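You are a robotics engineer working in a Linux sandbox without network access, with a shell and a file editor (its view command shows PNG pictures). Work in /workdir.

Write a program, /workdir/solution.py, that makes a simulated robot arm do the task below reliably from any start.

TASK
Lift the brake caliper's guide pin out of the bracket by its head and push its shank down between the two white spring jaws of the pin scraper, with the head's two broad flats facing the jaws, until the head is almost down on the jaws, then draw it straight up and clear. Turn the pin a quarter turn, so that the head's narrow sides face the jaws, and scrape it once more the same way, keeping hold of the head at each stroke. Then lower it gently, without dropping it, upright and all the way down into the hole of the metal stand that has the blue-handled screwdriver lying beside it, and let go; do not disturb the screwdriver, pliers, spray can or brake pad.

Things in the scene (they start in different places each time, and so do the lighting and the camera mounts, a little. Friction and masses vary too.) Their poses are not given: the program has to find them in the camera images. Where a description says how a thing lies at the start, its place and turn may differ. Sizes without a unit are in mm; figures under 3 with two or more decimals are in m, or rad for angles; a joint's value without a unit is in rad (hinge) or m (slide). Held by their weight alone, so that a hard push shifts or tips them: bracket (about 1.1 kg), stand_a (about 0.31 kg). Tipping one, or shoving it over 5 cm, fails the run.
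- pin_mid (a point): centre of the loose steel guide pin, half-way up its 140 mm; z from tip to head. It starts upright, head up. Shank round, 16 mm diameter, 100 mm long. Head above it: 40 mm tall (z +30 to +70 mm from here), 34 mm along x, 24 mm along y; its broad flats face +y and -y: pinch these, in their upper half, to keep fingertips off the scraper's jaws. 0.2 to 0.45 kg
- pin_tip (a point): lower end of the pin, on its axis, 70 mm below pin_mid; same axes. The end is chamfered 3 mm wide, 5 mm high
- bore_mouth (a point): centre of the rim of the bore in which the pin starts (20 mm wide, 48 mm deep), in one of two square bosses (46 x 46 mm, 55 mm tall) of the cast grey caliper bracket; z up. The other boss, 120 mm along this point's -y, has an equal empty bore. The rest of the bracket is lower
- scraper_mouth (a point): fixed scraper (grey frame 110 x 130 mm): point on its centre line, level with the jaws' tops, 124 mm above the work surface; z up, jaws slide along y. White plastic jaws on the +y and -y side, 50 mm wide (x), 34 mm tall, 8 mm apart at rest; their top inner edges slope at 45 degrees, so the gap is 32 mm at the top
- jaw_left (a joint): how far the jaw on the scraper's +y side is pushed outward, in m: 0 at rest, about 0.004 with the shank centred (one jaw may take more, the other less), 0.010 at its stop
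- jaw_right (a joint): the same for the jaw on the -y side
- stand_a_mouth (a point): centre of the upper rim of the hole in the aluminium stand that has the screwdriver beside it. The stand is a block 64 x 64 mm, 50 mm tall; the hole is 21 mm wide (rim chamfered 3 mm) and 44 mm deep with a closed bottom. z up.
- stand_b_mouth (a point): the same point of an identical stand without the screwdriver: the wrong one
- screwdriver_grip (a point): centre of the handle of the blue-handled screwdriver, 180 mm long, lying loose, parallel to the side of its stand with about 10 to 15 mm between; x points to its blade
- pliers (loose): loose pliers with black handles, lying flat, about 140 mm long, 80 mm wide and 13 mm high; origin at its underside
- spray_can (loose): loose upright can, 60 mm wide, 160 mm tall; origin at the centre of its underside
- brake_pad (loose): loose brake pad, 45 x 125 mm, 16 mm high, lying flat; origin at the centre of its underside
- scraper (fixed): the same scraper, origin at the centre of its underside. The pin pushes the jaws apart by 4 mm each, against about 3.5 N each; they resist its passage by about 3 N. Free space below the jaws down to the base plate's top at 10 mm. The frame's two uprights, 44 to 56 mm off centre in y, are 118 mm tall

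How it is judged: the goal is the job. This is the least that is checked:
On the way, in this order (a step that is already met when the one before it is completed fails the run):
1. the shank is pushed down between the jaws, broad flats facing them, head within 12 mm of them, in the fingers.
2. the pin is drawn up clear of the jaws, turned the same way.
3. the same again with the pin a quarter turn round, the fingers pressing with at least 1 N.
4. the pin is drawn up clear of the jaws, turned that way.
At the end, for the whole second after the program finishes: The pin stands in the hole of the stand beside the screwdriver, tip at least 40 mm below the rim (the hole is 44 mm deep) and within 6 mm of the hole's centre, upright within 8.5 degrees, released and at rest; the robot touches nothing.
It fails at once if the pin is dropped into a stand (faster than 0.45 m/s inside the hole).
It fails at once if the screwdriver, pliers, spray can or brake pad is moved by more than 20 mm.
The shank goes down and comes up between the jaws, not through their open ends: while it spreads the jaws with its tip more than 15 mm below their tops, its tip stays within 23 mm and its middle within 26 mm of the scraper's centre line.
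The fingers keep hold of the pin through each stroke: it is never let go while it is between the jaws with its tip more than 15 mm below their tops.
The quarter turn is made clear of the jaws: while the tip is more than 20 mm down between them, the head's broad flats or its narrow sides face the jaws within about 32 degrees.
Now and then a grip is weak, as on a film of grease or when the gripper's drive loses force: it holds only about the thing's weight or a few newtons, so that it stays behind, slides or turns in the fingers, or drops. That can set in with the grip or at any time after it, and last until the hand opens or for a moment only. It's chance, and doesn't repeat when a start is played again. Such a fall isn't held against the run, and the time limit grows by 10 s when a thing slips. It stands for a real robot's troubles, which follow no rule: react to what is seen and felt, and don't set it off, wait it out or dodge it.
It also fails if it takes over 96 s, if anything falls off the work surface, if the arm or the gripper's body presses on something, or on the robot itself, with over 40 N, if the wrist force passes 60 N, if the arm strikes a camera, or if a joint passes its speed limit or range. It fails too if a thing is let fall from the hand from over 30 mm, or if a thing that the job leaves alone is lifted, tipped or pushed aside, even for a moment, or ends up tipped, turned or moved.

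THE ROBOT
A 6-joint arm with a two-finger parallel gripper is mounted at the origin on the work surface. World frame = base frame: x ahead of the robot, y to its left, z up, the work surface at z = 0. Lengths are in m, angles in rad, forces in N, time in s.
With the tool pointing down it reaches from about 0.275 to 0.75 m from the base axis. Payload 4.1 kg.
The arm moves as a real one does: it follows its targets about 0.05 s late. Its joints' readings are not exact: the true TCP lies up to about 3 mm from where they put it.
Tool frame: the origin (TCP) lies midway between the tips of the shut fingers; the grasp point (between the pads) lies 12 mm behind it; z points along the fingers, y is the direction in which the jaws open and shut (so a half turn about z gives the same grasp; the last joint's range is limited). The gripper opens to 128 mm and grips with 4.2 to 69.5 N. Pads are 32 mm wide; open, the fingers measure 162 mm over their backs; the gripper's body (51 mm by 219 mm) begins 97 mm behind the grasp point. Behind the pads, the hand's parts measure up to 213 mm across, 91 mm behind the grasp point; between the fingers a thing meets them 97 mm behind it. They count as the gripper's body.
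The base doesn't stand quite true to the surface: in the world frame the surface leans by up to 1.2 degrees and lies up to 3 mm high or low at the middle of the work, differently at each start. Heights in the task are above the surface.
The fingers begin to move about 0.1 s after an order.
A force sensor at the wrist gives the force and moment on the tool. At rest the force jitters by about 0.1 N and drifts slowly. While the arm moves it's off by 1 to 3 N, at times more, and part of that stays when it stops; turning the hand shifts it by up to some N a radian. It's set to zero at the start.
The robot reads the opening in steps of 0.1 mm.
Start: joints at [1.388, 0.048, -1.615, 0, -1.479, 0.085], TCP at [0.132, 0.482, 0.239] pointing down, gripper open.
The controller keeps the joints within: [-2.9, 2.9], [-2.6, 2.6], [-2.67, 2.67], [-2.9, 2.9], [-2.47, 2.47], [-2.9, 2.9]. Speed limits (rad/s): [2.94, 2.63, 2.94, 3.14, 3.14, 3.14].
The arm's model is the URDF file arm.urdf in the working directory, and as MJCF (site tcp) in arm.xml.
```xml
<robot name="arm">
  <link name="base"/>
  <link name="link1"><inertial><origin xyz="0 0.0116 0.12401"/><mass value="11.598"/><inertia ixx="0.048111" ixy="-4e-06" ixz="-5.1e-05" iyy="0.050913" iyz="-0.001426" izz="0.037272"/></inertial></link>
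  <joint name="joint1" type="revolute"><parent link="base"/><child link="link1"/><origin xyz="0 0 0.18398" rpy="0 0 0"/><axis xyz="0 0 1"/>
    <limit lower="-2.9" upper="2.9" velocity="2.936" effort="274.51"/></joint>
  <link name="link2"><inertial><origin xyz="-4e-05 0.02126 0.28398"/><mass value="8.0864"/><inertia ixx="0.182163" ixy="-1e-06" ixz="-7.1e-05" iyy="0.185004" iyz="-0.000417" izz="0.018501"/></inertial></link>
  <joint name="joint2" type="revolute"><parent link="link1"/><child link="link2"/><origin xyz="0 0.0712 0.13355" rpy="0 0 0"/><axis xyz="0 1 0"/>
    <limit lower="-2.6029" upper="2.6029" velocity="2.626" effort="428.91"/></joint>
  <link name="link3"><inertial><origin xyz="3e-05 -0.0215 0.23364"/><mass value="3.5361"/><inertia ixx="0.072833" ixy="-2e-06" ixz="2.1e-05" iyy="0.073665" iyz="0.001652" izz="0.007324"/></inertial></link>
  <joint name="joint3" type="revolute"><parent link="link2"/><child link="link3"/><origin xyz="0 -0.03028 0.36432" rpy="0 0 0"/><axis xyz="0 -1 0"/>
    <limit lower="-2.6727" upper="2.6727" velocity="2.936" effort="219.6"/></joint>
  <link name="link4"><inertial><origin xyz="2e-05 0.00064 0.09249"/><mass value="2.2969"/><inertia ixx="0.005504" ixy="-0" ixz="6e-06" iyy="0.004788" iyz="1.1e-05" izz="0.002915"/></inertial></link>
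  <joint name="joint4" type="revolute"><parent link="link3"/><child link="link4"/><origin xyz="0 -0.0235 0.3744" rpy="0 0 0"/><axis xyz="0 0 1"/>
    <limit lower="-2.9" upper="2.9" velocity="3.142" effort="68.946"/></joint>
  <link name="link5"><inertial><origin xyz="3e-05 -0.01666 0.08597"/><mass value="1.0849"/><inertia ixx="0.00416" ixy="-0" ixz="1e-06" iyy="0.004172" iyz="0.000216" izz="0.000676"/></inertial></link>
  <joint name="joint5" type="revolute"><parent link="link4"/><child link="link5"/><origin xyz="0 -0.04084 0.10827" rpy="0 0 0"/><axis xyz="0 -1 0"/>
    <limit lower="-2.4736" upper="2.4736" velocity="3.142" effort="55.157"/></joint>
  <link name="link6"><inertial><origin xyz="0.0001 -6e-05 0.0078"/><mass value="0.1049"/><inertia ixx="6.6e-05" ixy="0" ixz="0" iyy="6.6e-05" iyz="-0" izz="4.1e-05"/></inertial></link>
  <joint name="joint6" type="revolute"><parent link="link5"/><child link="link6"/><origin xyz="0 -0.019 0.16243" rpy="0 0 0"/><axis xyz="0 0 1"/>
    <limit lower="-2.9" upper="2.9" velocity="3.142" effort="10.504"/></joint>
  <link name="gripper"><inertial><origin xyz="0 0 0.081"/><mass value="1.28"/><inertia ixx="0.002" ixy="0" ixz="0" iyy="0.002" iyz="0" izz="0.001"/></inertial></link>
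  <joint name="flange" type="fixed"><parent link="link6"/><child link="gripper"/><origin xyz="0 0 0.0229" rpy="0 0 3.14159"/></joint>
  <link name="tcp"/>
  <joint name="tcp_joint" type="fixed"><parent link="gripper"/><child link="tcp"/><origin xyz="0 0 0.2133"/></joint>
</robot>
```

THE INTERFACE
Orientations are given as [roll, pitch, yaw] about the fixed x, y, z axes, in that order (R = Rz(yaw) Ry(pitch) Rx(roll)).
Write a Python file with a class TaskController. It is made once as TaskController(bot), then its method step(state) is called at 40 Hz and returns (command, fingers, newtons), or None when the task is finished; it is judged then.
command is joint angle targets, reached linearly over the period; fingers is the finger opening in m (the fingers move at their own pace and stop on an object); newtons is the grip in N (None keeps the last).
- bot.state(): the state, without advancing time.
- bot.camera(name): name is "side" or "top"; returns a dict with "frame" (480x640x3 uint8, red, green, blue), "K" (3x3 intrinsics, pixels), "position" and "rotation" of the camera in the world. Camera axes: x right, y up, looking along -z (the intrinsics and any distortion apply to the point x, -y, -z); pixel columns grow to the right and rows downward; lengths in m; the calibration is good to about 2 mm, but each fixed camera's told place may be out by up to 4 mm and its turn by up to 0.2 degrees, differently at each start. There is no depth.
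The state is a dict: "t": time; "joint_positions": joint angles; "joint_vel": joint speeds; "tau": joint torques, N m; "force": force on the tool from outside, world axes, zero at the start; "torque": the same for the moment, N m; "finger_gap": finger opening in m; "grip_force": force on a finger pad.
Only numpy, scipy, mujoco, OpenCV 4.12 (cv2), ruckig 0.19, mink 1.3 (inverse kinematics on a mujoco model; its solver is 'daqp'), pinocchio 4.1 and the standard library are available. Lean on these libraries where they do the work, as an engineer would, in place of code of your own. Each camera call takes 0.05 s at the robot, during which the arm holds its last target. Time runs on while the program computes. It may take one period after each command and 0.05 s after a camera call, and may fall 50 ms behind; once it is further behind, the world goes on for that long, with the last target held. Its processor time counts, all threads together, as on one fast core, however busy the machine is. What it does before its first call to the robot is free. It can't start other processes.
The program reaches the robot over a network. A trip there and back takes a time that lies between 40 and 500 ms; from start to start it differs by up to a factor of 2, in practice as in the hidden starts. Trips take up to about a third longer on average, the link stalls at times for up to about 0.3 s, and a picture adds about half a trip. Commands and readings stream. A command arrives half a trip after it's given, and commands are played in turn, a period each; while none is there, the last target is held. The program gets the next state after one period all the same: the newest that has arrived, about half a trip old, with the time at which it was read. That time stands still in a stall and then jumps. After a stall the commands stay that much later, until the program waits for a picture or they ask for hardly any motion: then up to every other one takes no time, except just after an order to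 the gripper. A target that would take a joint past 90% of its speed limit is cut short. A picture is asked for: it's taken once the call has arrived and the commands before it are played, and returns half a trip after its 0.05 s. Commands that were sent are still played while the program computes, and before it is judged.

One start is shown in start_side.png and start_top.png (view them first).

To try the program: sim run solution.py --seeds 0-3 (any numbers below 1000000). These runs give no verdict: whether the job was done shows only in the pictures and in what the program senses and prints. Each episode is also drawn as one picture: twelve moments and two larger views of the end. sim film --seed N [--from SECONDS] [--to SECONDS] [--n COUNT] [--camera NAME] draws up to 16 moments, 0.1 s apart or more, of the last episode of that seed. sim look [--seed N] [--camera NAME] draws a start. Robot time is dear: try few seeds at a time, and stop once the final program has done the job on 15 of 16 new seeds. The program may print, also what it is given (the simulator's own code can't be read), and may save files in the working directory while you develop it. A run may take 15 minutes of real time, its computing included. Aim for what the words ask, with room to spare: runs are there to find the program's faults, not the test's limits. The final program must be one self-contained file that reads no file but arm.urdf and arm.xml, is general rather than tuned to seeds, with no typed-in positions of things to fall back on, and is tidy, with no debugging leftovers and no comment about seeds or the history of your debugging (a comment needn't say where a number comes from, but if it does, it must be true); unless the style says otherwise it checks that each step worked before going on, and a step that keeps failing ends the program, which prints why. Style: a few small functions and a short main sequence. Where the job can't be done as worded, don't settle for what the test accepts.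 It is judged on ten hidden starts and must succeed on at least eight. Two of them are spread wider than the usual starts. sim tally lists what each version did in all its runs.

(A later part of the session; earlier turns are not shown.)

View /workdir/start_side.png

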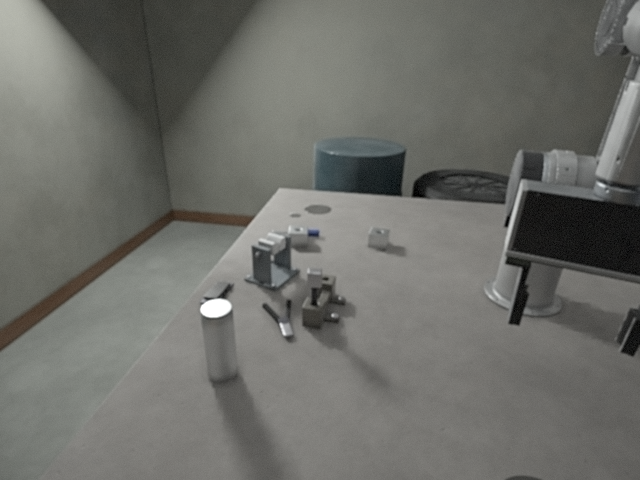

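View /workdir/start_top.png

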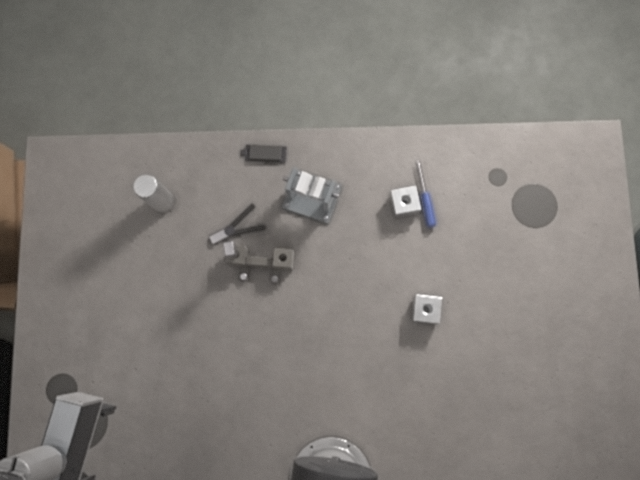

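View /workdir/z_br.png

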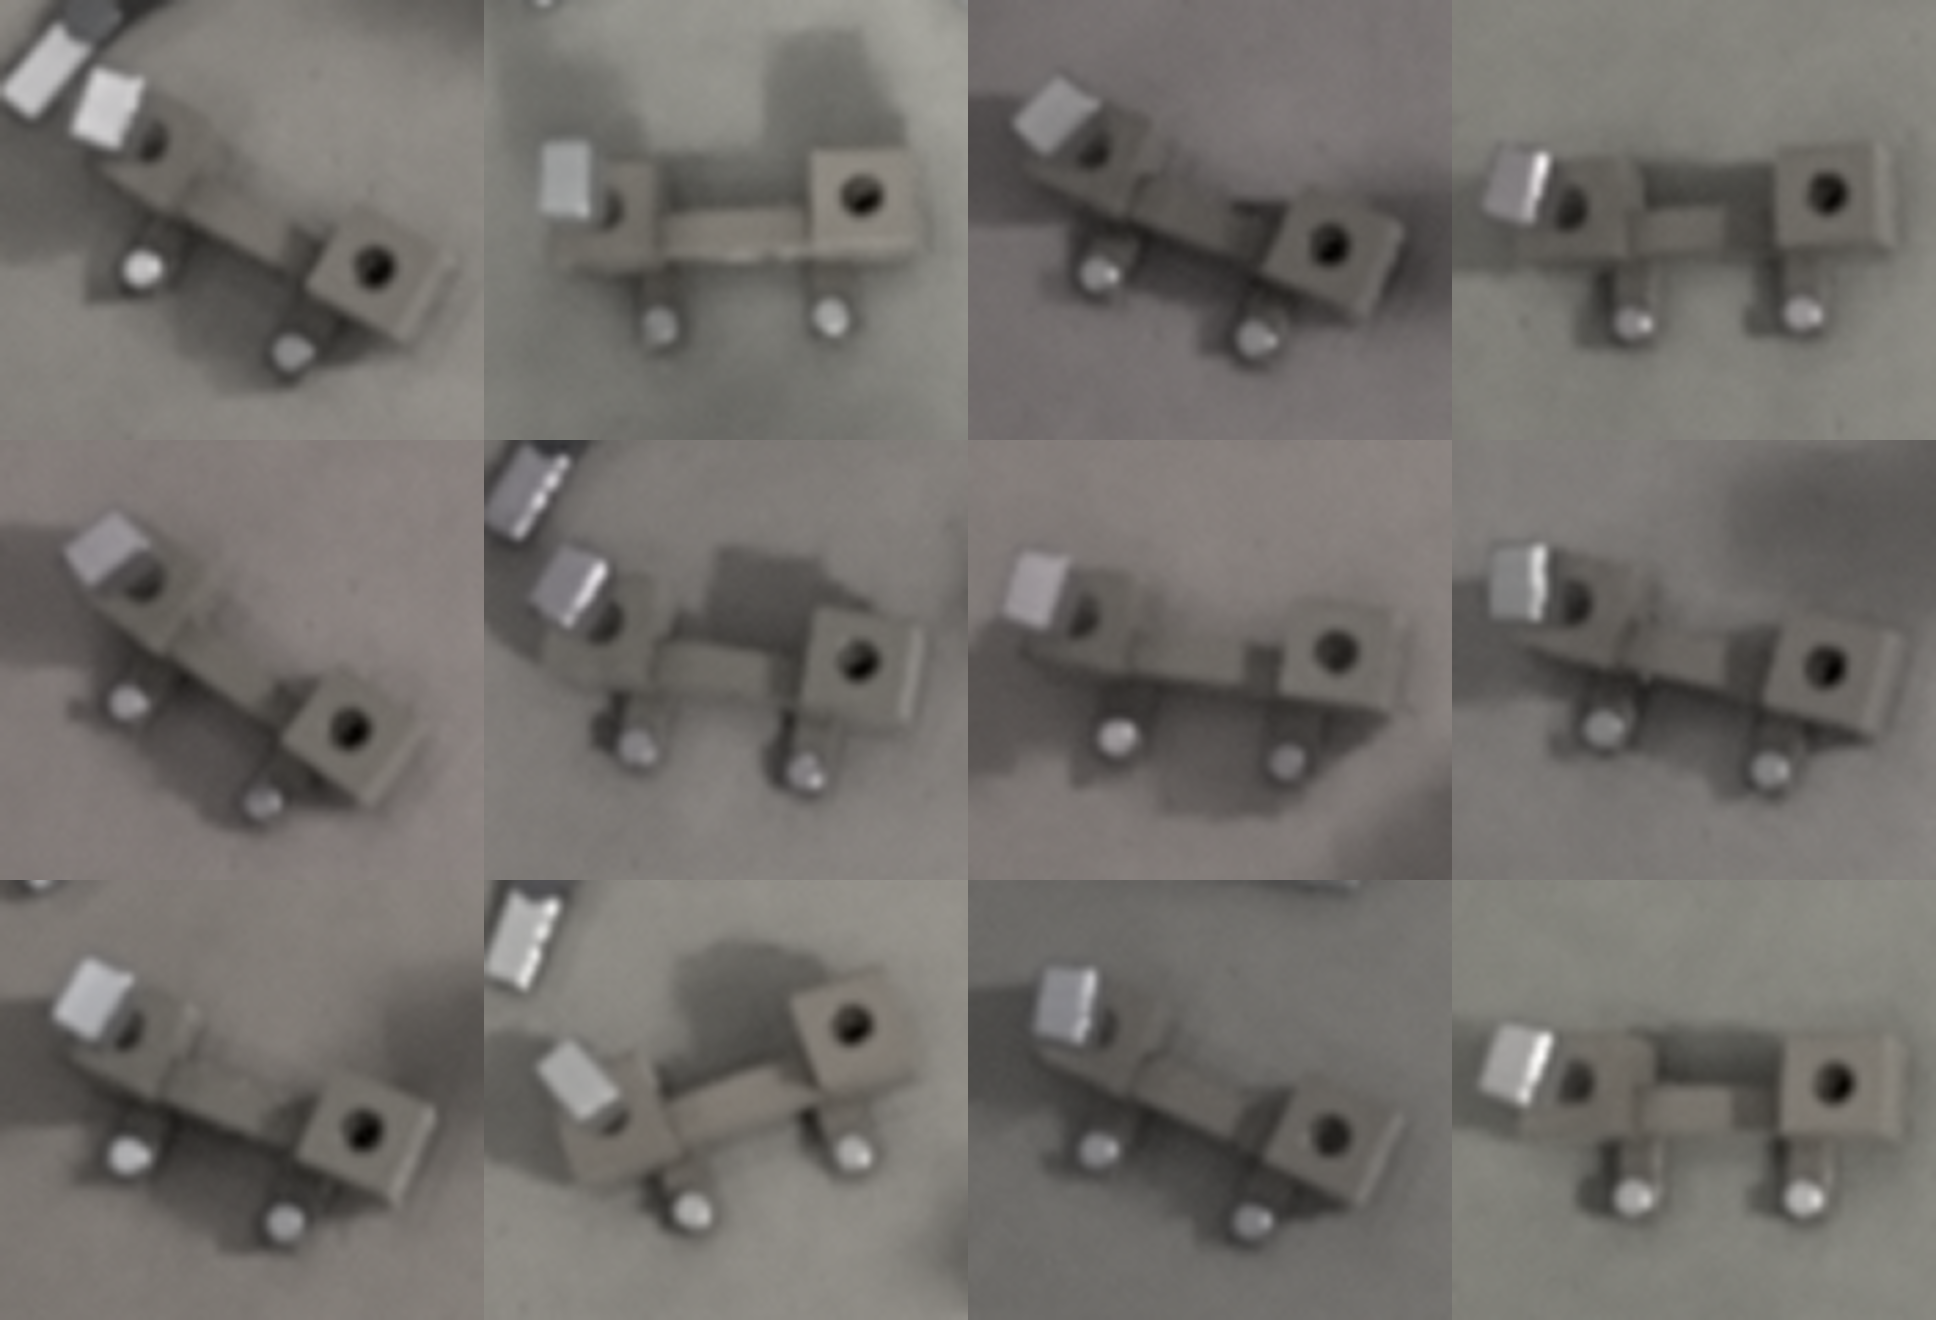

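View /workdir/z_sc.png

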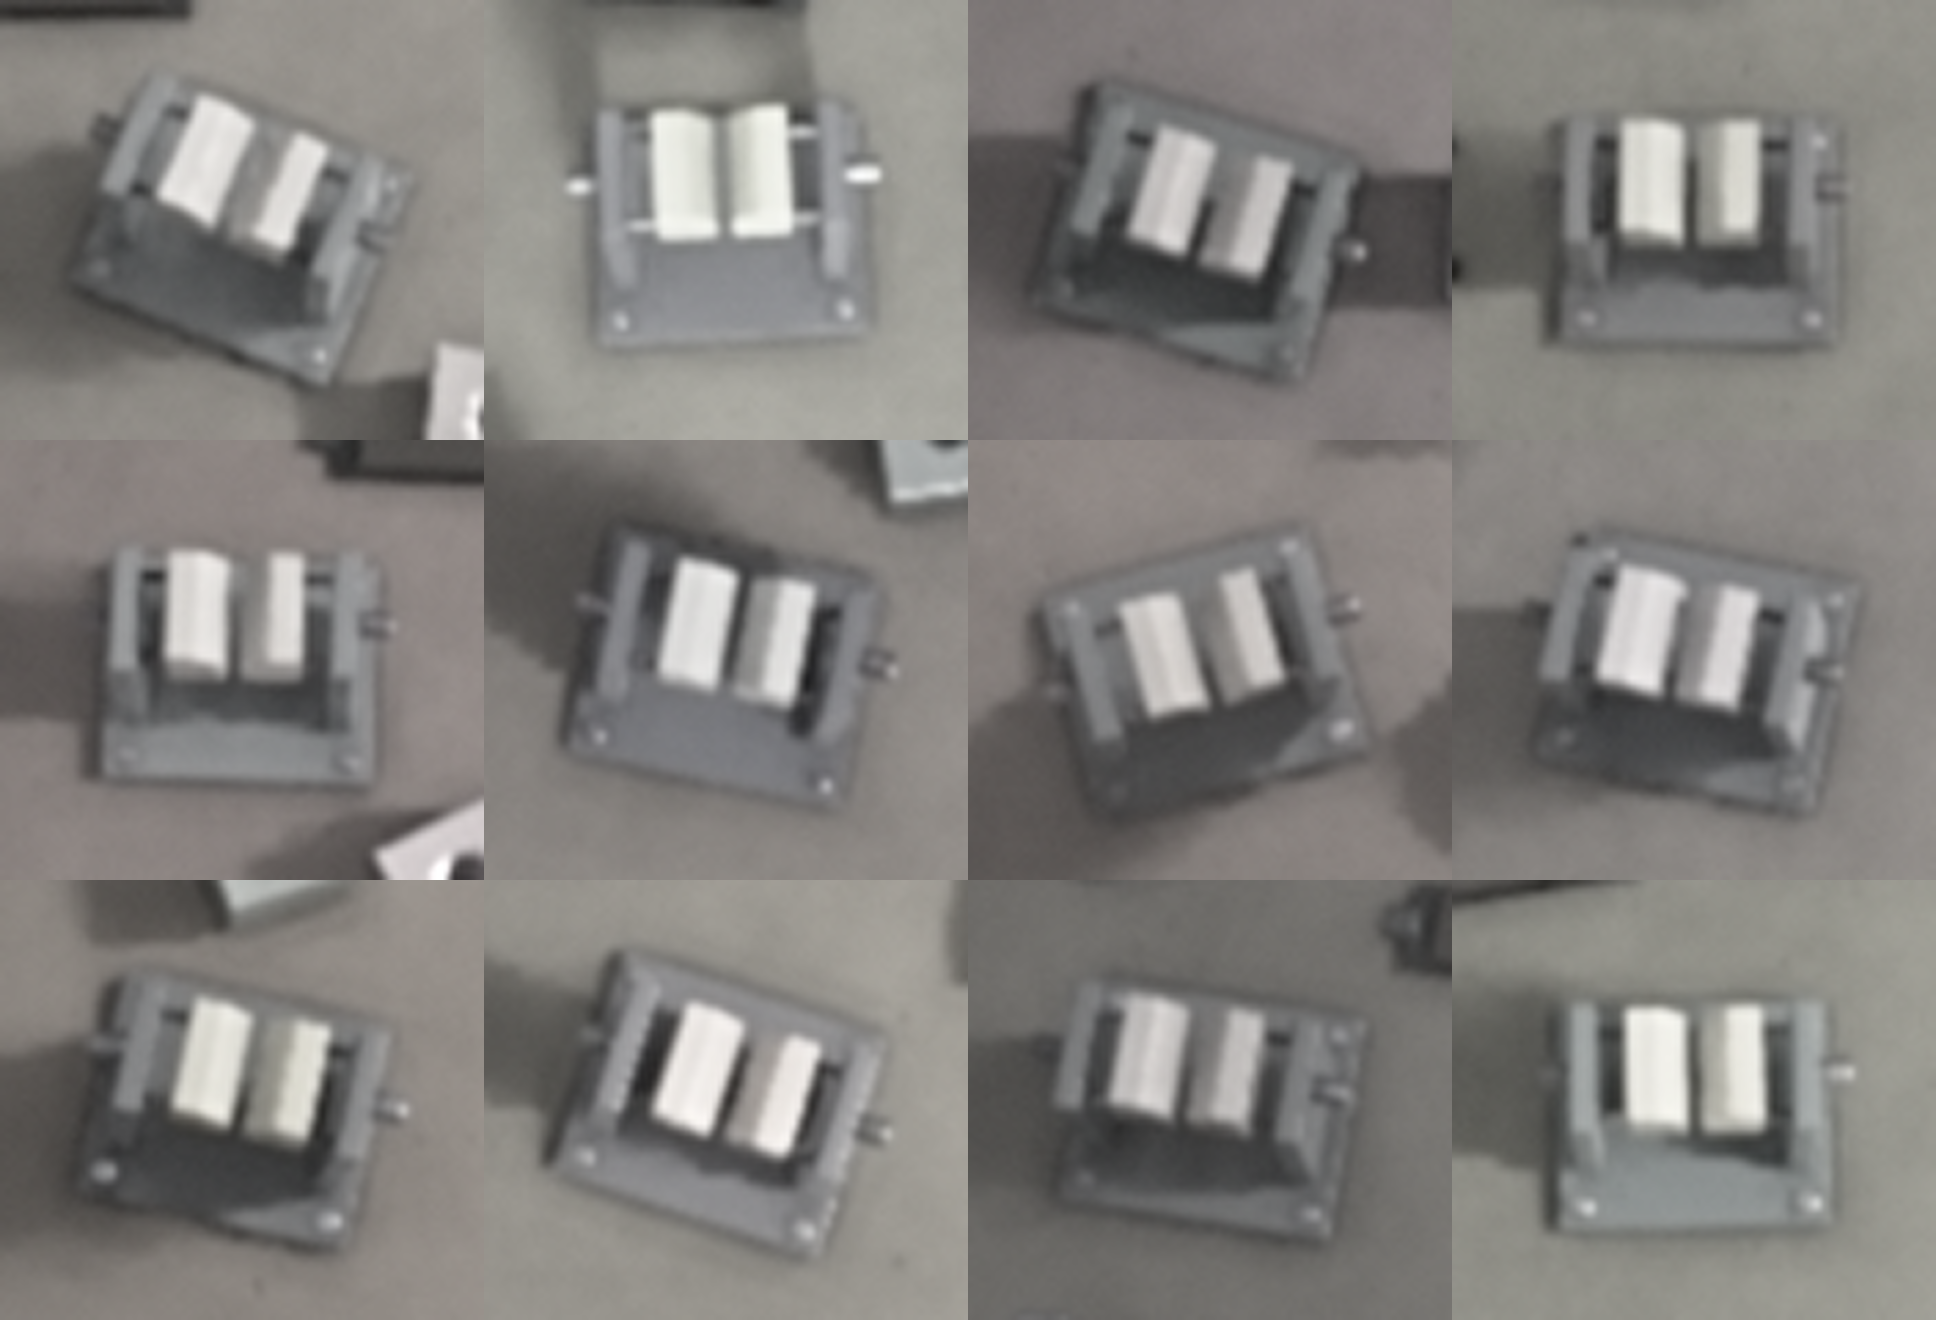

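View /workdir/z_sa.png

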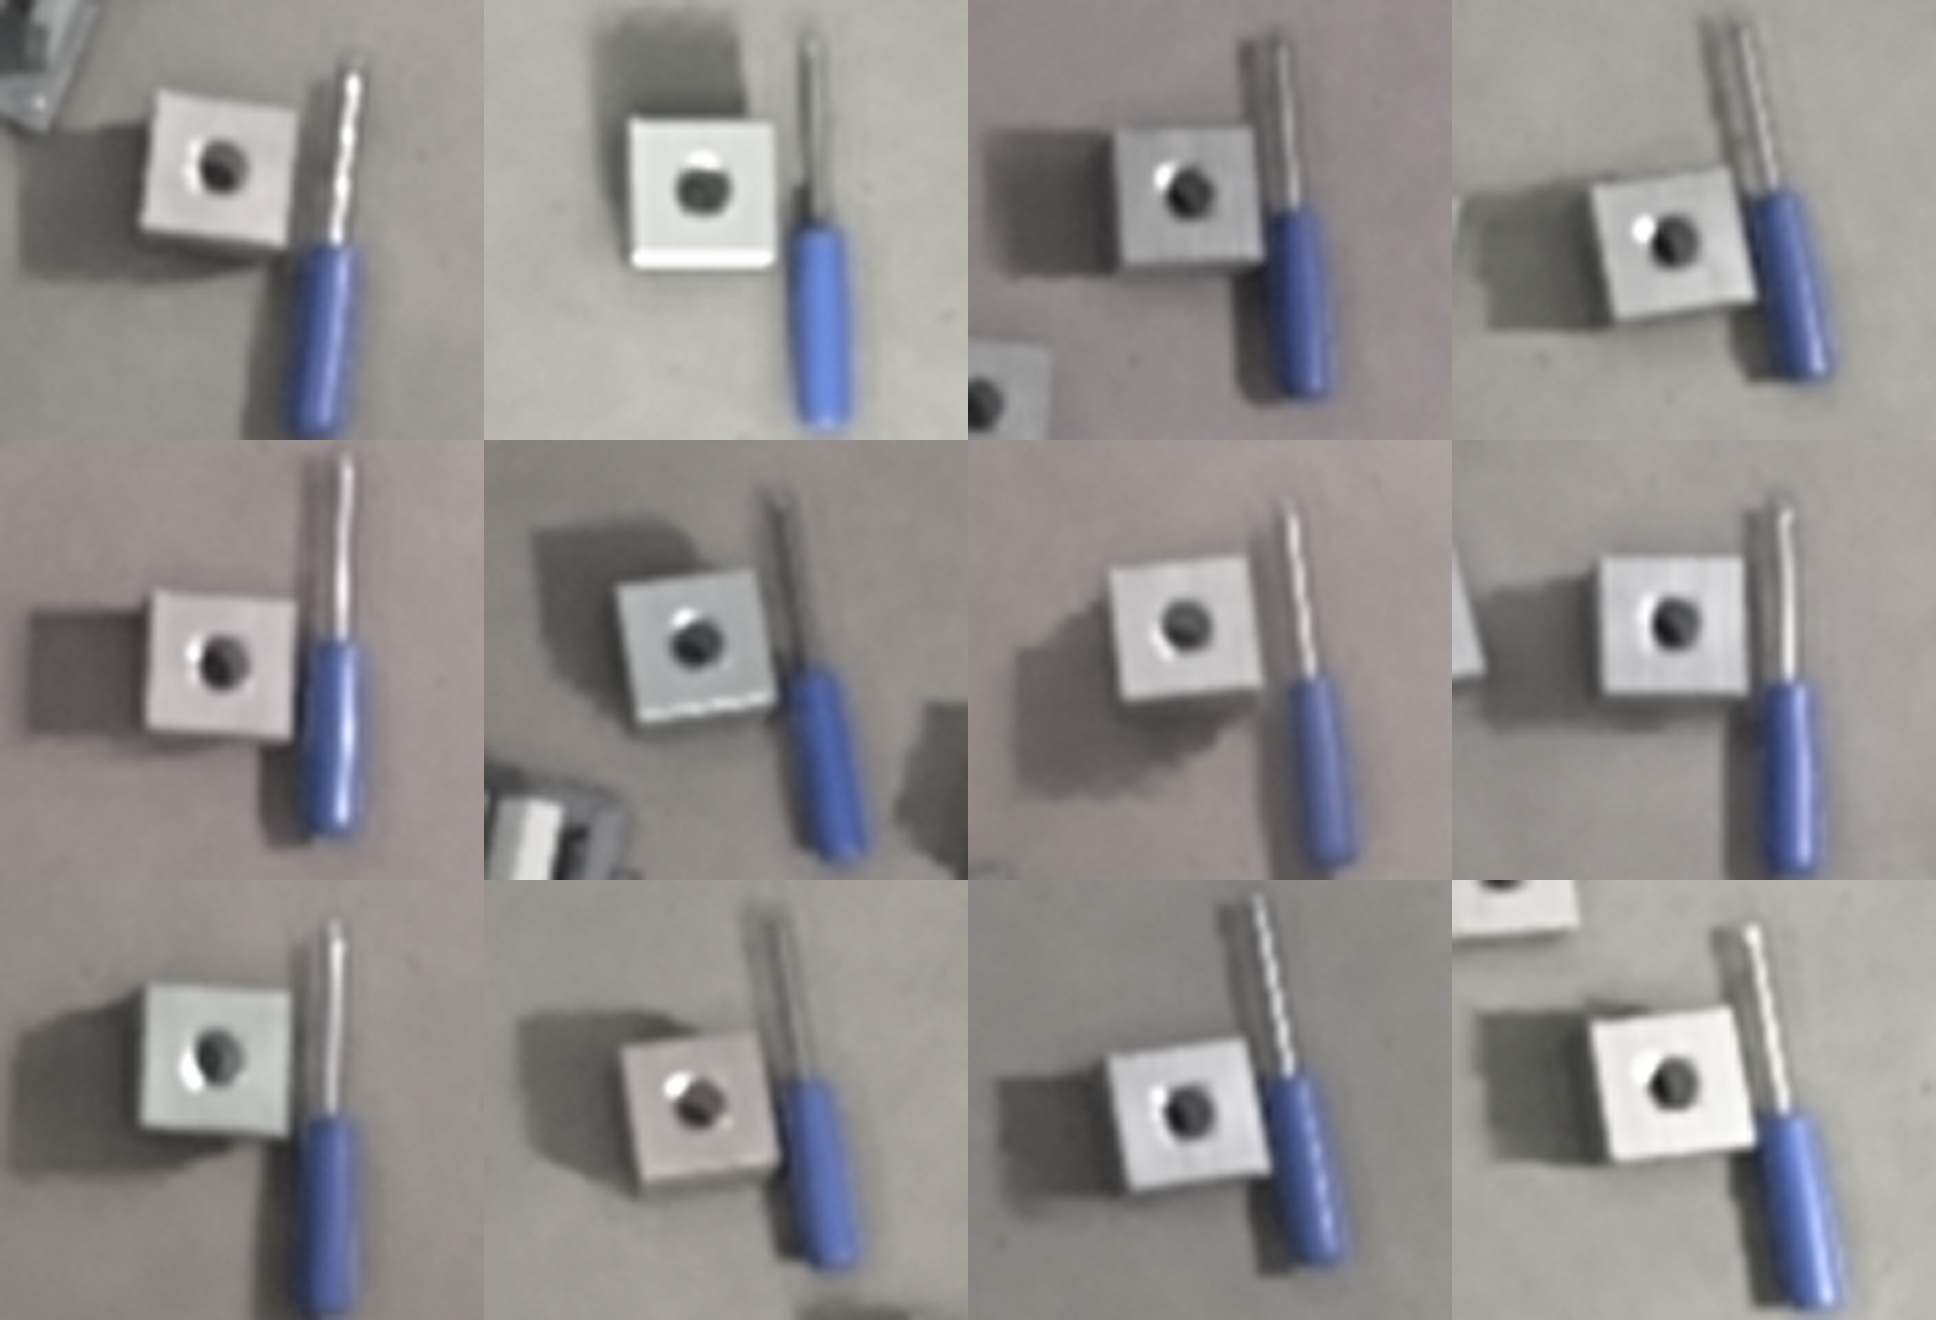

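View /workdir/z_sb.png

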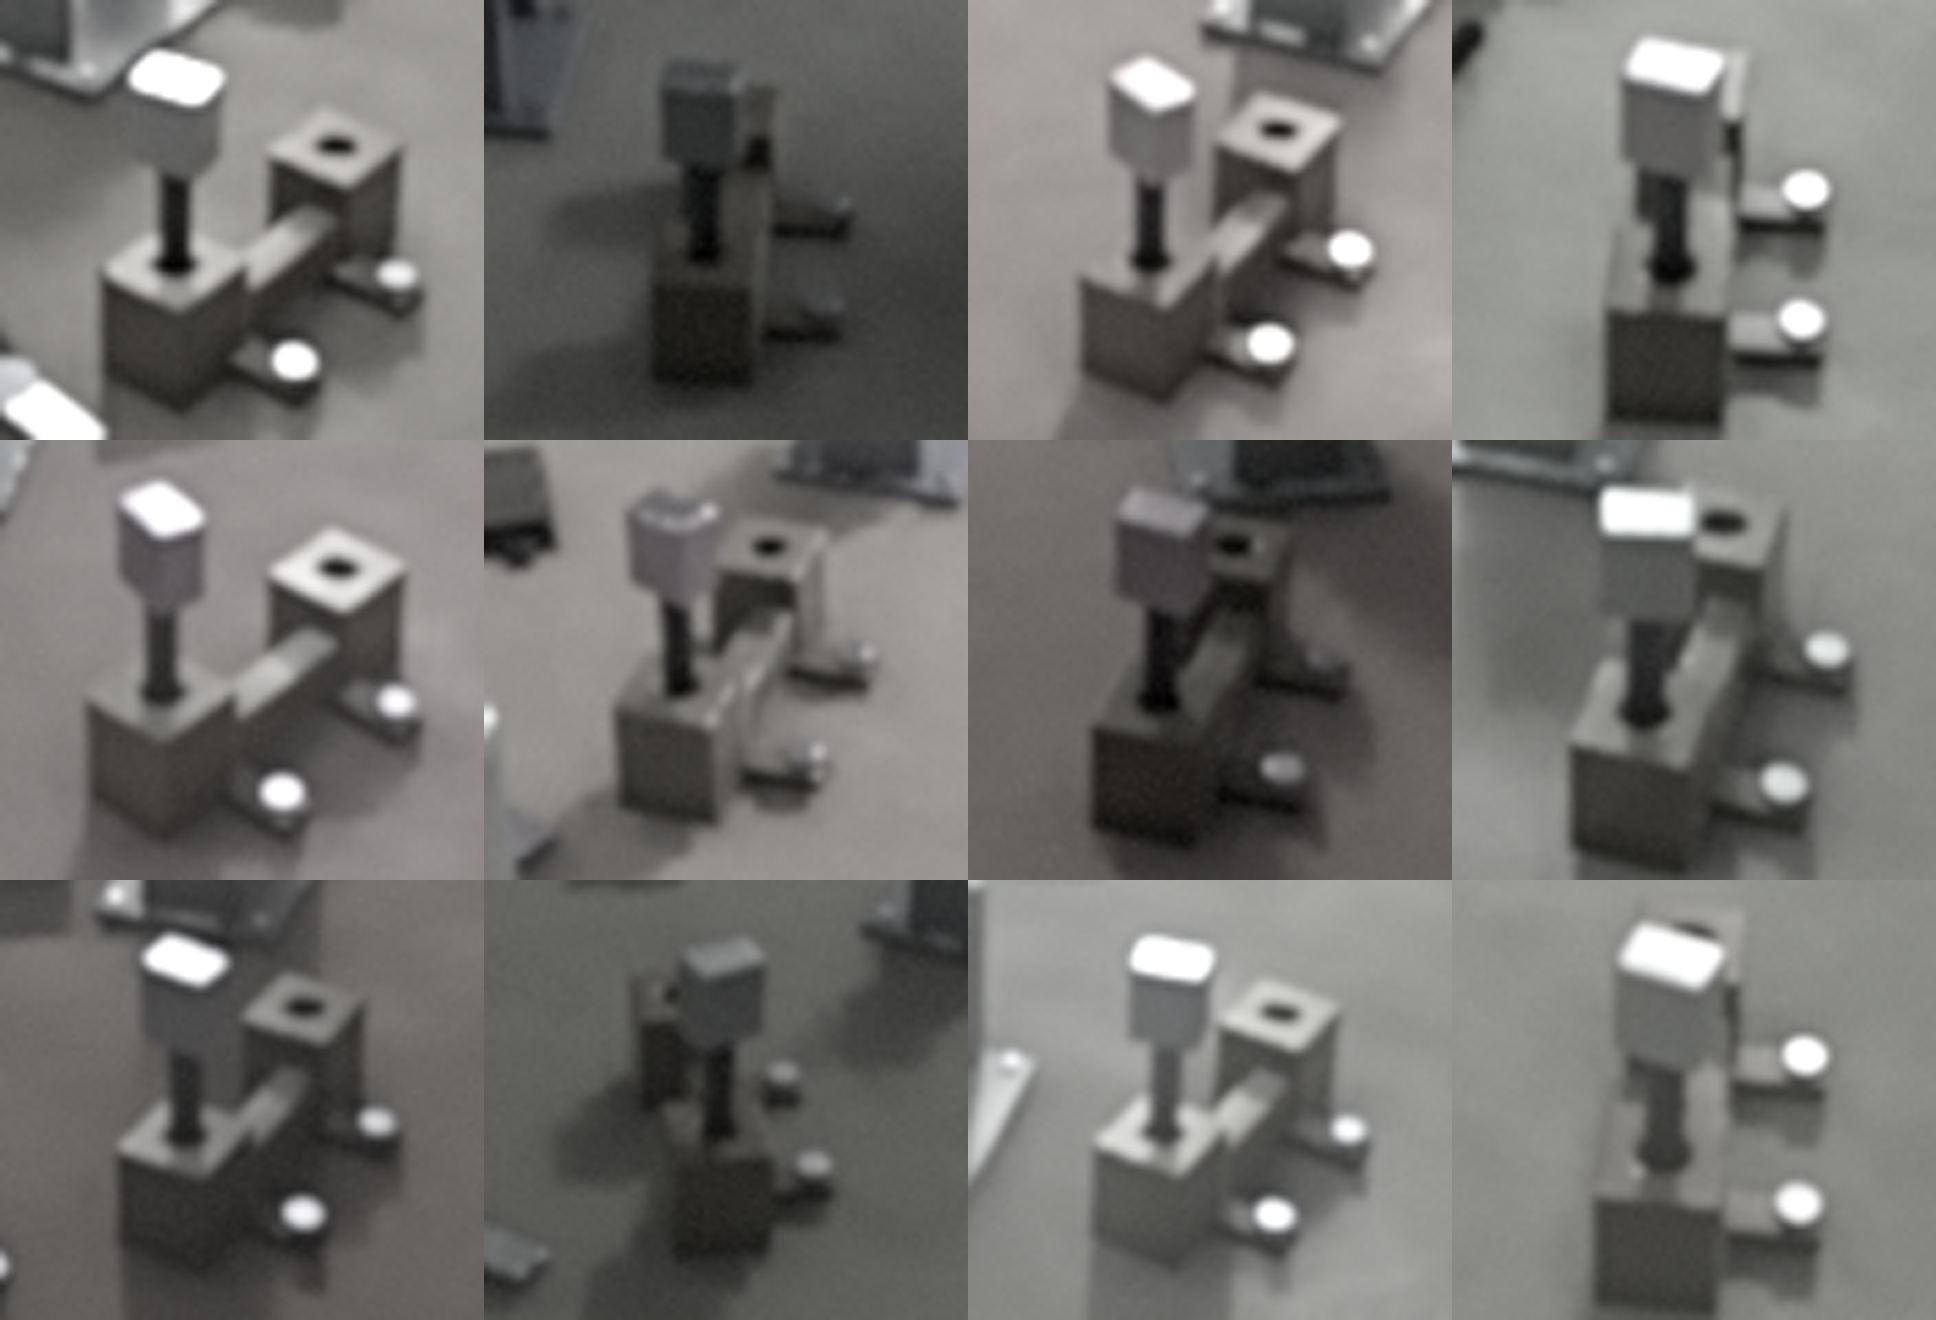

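```bash
cd /workdir; cat > probe.py <<'E'
import numpy as np, pickle, mujoco
from scipy.spatial.transform import Rotation as Rot
m=mujoco.MjModel.from_xml_path('arm.xml'); d=mujoco.MjData(m)
def fk(q):
    d.qpos[:]=q; mujoco.mj_kinematics(m,d); mujoco.mj_comPos(m,d)
    return d.site_xpos[0].copy(), Rot.from_matrix(d.site_xmat[0].reshape(3,3))
def ik(q,p,R):
    J=np.zeros((6,6))
    for i in range(4):
        pp,RR=fk(q); mujoco.mj_jacSite(m,d,J[:3],J[3:],0)
        q=q+np.linalg.solve(J,np.r_[p-pp,(R*RR.inv()).as_rotvec()])
    return q
def down(y): return Rot.from_euler('xyz',[np.pi,0,y])
class TaskController:
    def __init__(s,bot):
        s.bot=bot; s.q=bot.state()['joint_positions']; s.g=.128; s.gen=s.run(); s.log=[]
    def step(s,st):
        s.st=st; s.log.append((st,s.q,s.g))
        try: next(s.gen)
        except StopIteration: return None
        return s.q,s.g,20
    def move(s,p,R,T):
        p0,R0=fk(s.q); w=(R*R0.inv()).as_rotvec()
        for u in np.linspace(0,1,int(T*40)):
            u=u**3*(10-15*u+6*u*u); s.q=ik(s.q,p0+u*(np.array(p)-p0),Rot.from_rotvec(w*u)*R0); yield
        for i in range(30): yield
    def run(s):
        print(fk(s.q)[0],fk(s.q)[1].as_euler('xyz'))
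        y0=fk(s.q)[1].as_euler('xyz')[2]; y0=round(y0/np.pi)*np.pi
        out=[]
        for p,R,g in [((.35,.35,.22),down(np.pi/2*np.sign(fk(s.q)[1].as_euler('xyz')[2])),.06),((.35,.35,.22),down(y0),.06),((.35,.3,.22),Rot.from_euler('x',-.5)*down(np.pi/2*np.sign(fk(s.q)[1].as_euler('xyz')[2])),.06)]:
            s.g=g
            yield from s.move(p,R,2.5)
            out.append({'st':s.st,**{n:[s.bot.camera(n) for i in range(2)] for n in('top','side')}}); print(s.q,s.st)
        pickle.dump((out,s.log),open('data/probe.pkl','wb'))
E
sim run probe.py --seeds 0
cat > v.py <<'E'
import pickle,cv2,numpy as np
from probe import *
out,log=pickle.load(open('data/probe.pkl','rb'))
rows=[]
for n in('top','side'):
  r=[];r2=[]
  for o in out:
    c=o[n][0]; im=np.mean([f['frame'] for f in o[n]],0).astype('uint8')[...,::-1]
    p=Rot.from_euler('xyz',c['rotation']).inv().apply(fk(o['st']['joint_positions'])[0]-c['position'])*[1,-1,-1]; uv=(c['K']@p)[:2]/p[2]
    z=cv2.resize(cv2.getRectSubPix(im,(107,80),(uv[0],uv[1]-15)),(640,480),interpolation=cv2.INTER_CUBIC); cv2.circle(z,(320,330),3,(0,0,255),-1)
    r.append(im); r2.append(z)
  rows+=[np.hstack(r),np.hstack(r2)]
cv2.imwrite('v.png',np.vstack(rows))
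E
python3 v.py; python3 -c "import matplotlib"
```

View /workdir/v.png

```text
seed 0: ran (14.76 s)
  peaks (forces smoothed over 0.04 s; joint_speed as a share of its limit): {'wrist_N': 0.42, 'joint_speed': 0.38}
  printed:
    [0.13220565 0.48166084 0.23780802] [3.14156178e+00 1.46226883e-03 1.30303887e+00]
    [ 8.71204762e-01  4.00943512e-02 -1.66144730e+00 -2.21767717e-16
     -1.44005100e+00 -6.99588911e-01] {'t': 3.1667, 'joint_positions': array([ 8.71497344e-01,  3.98412878e-02, -1.66149050e+00,  4.39043982e-05,
           -1.44007714e+00, -6.99675304e-01]), 'joint_vel': array([-2.27772318e-03,  9.66362689e-05, -5.08077782e-04, -3.41004073e-04,
            5.98469267e-04, -5.10138520e-05]), 'tau': array([ -3.09168674, -27.88268719,  31.92499676,  -1.85199885,
             0.56691656,  -0.12427909]), 'force': array([-0.37087359,  0.15173966, -0.43775701]), 'torque': array([-0.00540427, -0.0101696 ,  0.00141166]), 'grip_force': 0.0, 'finger_gap': 0.060046999999999996}
    [ 8.71204762e-01  4.00943512e-02 -1.66144730e+00 -8.37536366e-17
     -1.44005100e+00  8.71207416e-01] {'t': 7.6167, 'joint_positions': array([ 8.71227726e-01,  4.00925432e-02, -1.66134267e+00, -9.86630959e-05,
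           -1.43995380e+00,  8.71285035e-01]), 'joint_vel': array([-2.53968096e-04,  2.03198245e-05, -3.25717386e-04,  2.98667723e-04,
            8.64315488e-05,  3.10629673e-04]), 'tau': array([ -3.10854596, -29.10083292,  31.01214327,  -2.31840181,
             0.20680502,   0.13743582]), 'force': array([ 0.62955073, -0.84711483, -0.09284734]), 'torque': array([-0.04136018, -0.02981268, -0.00855651]), 'grip_force': 0.0, 'finger_gap': 0.060046999999999996}
    [ 1.01867365  0.3563506  -1.43194872 -0.26006808 -1.78154961 -0.55121672] {'t': 12.1083, 'joint_positions': array([ 1.01863441,  0.35633677, -1.43189668, -0.26005836, -1.78156193,
           -0.55128788]), 'joint_vel': array([ 5.25542365e-04,  2.40269626e-06,  1.11769391e-04,  6.45566549e-04,
           -3.30324332e-04, -6.07122980e-04]), 'tau': array([  2.64504657, -50.67711318,  25.94910768,  -3.32200566,
            -2.43437929,  -0.15297085]), 'force': array([-0.10389612, -0.02735814, -0.76793526]), 'torque': array([ 0.61744309, -0.0077604 ,  0.00367569]), 'grip_force': 0.0, 'finger_gap': 0.060046999999999996}
seed 0 drawn, picture: /workdir/pics/film_13_0.png
1 run
Traceback (most recent call last):
  File "<string>", line 1, in <module>
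    import matplotlib
ModuleNotFoundError: No module named 'matplotlib'
```

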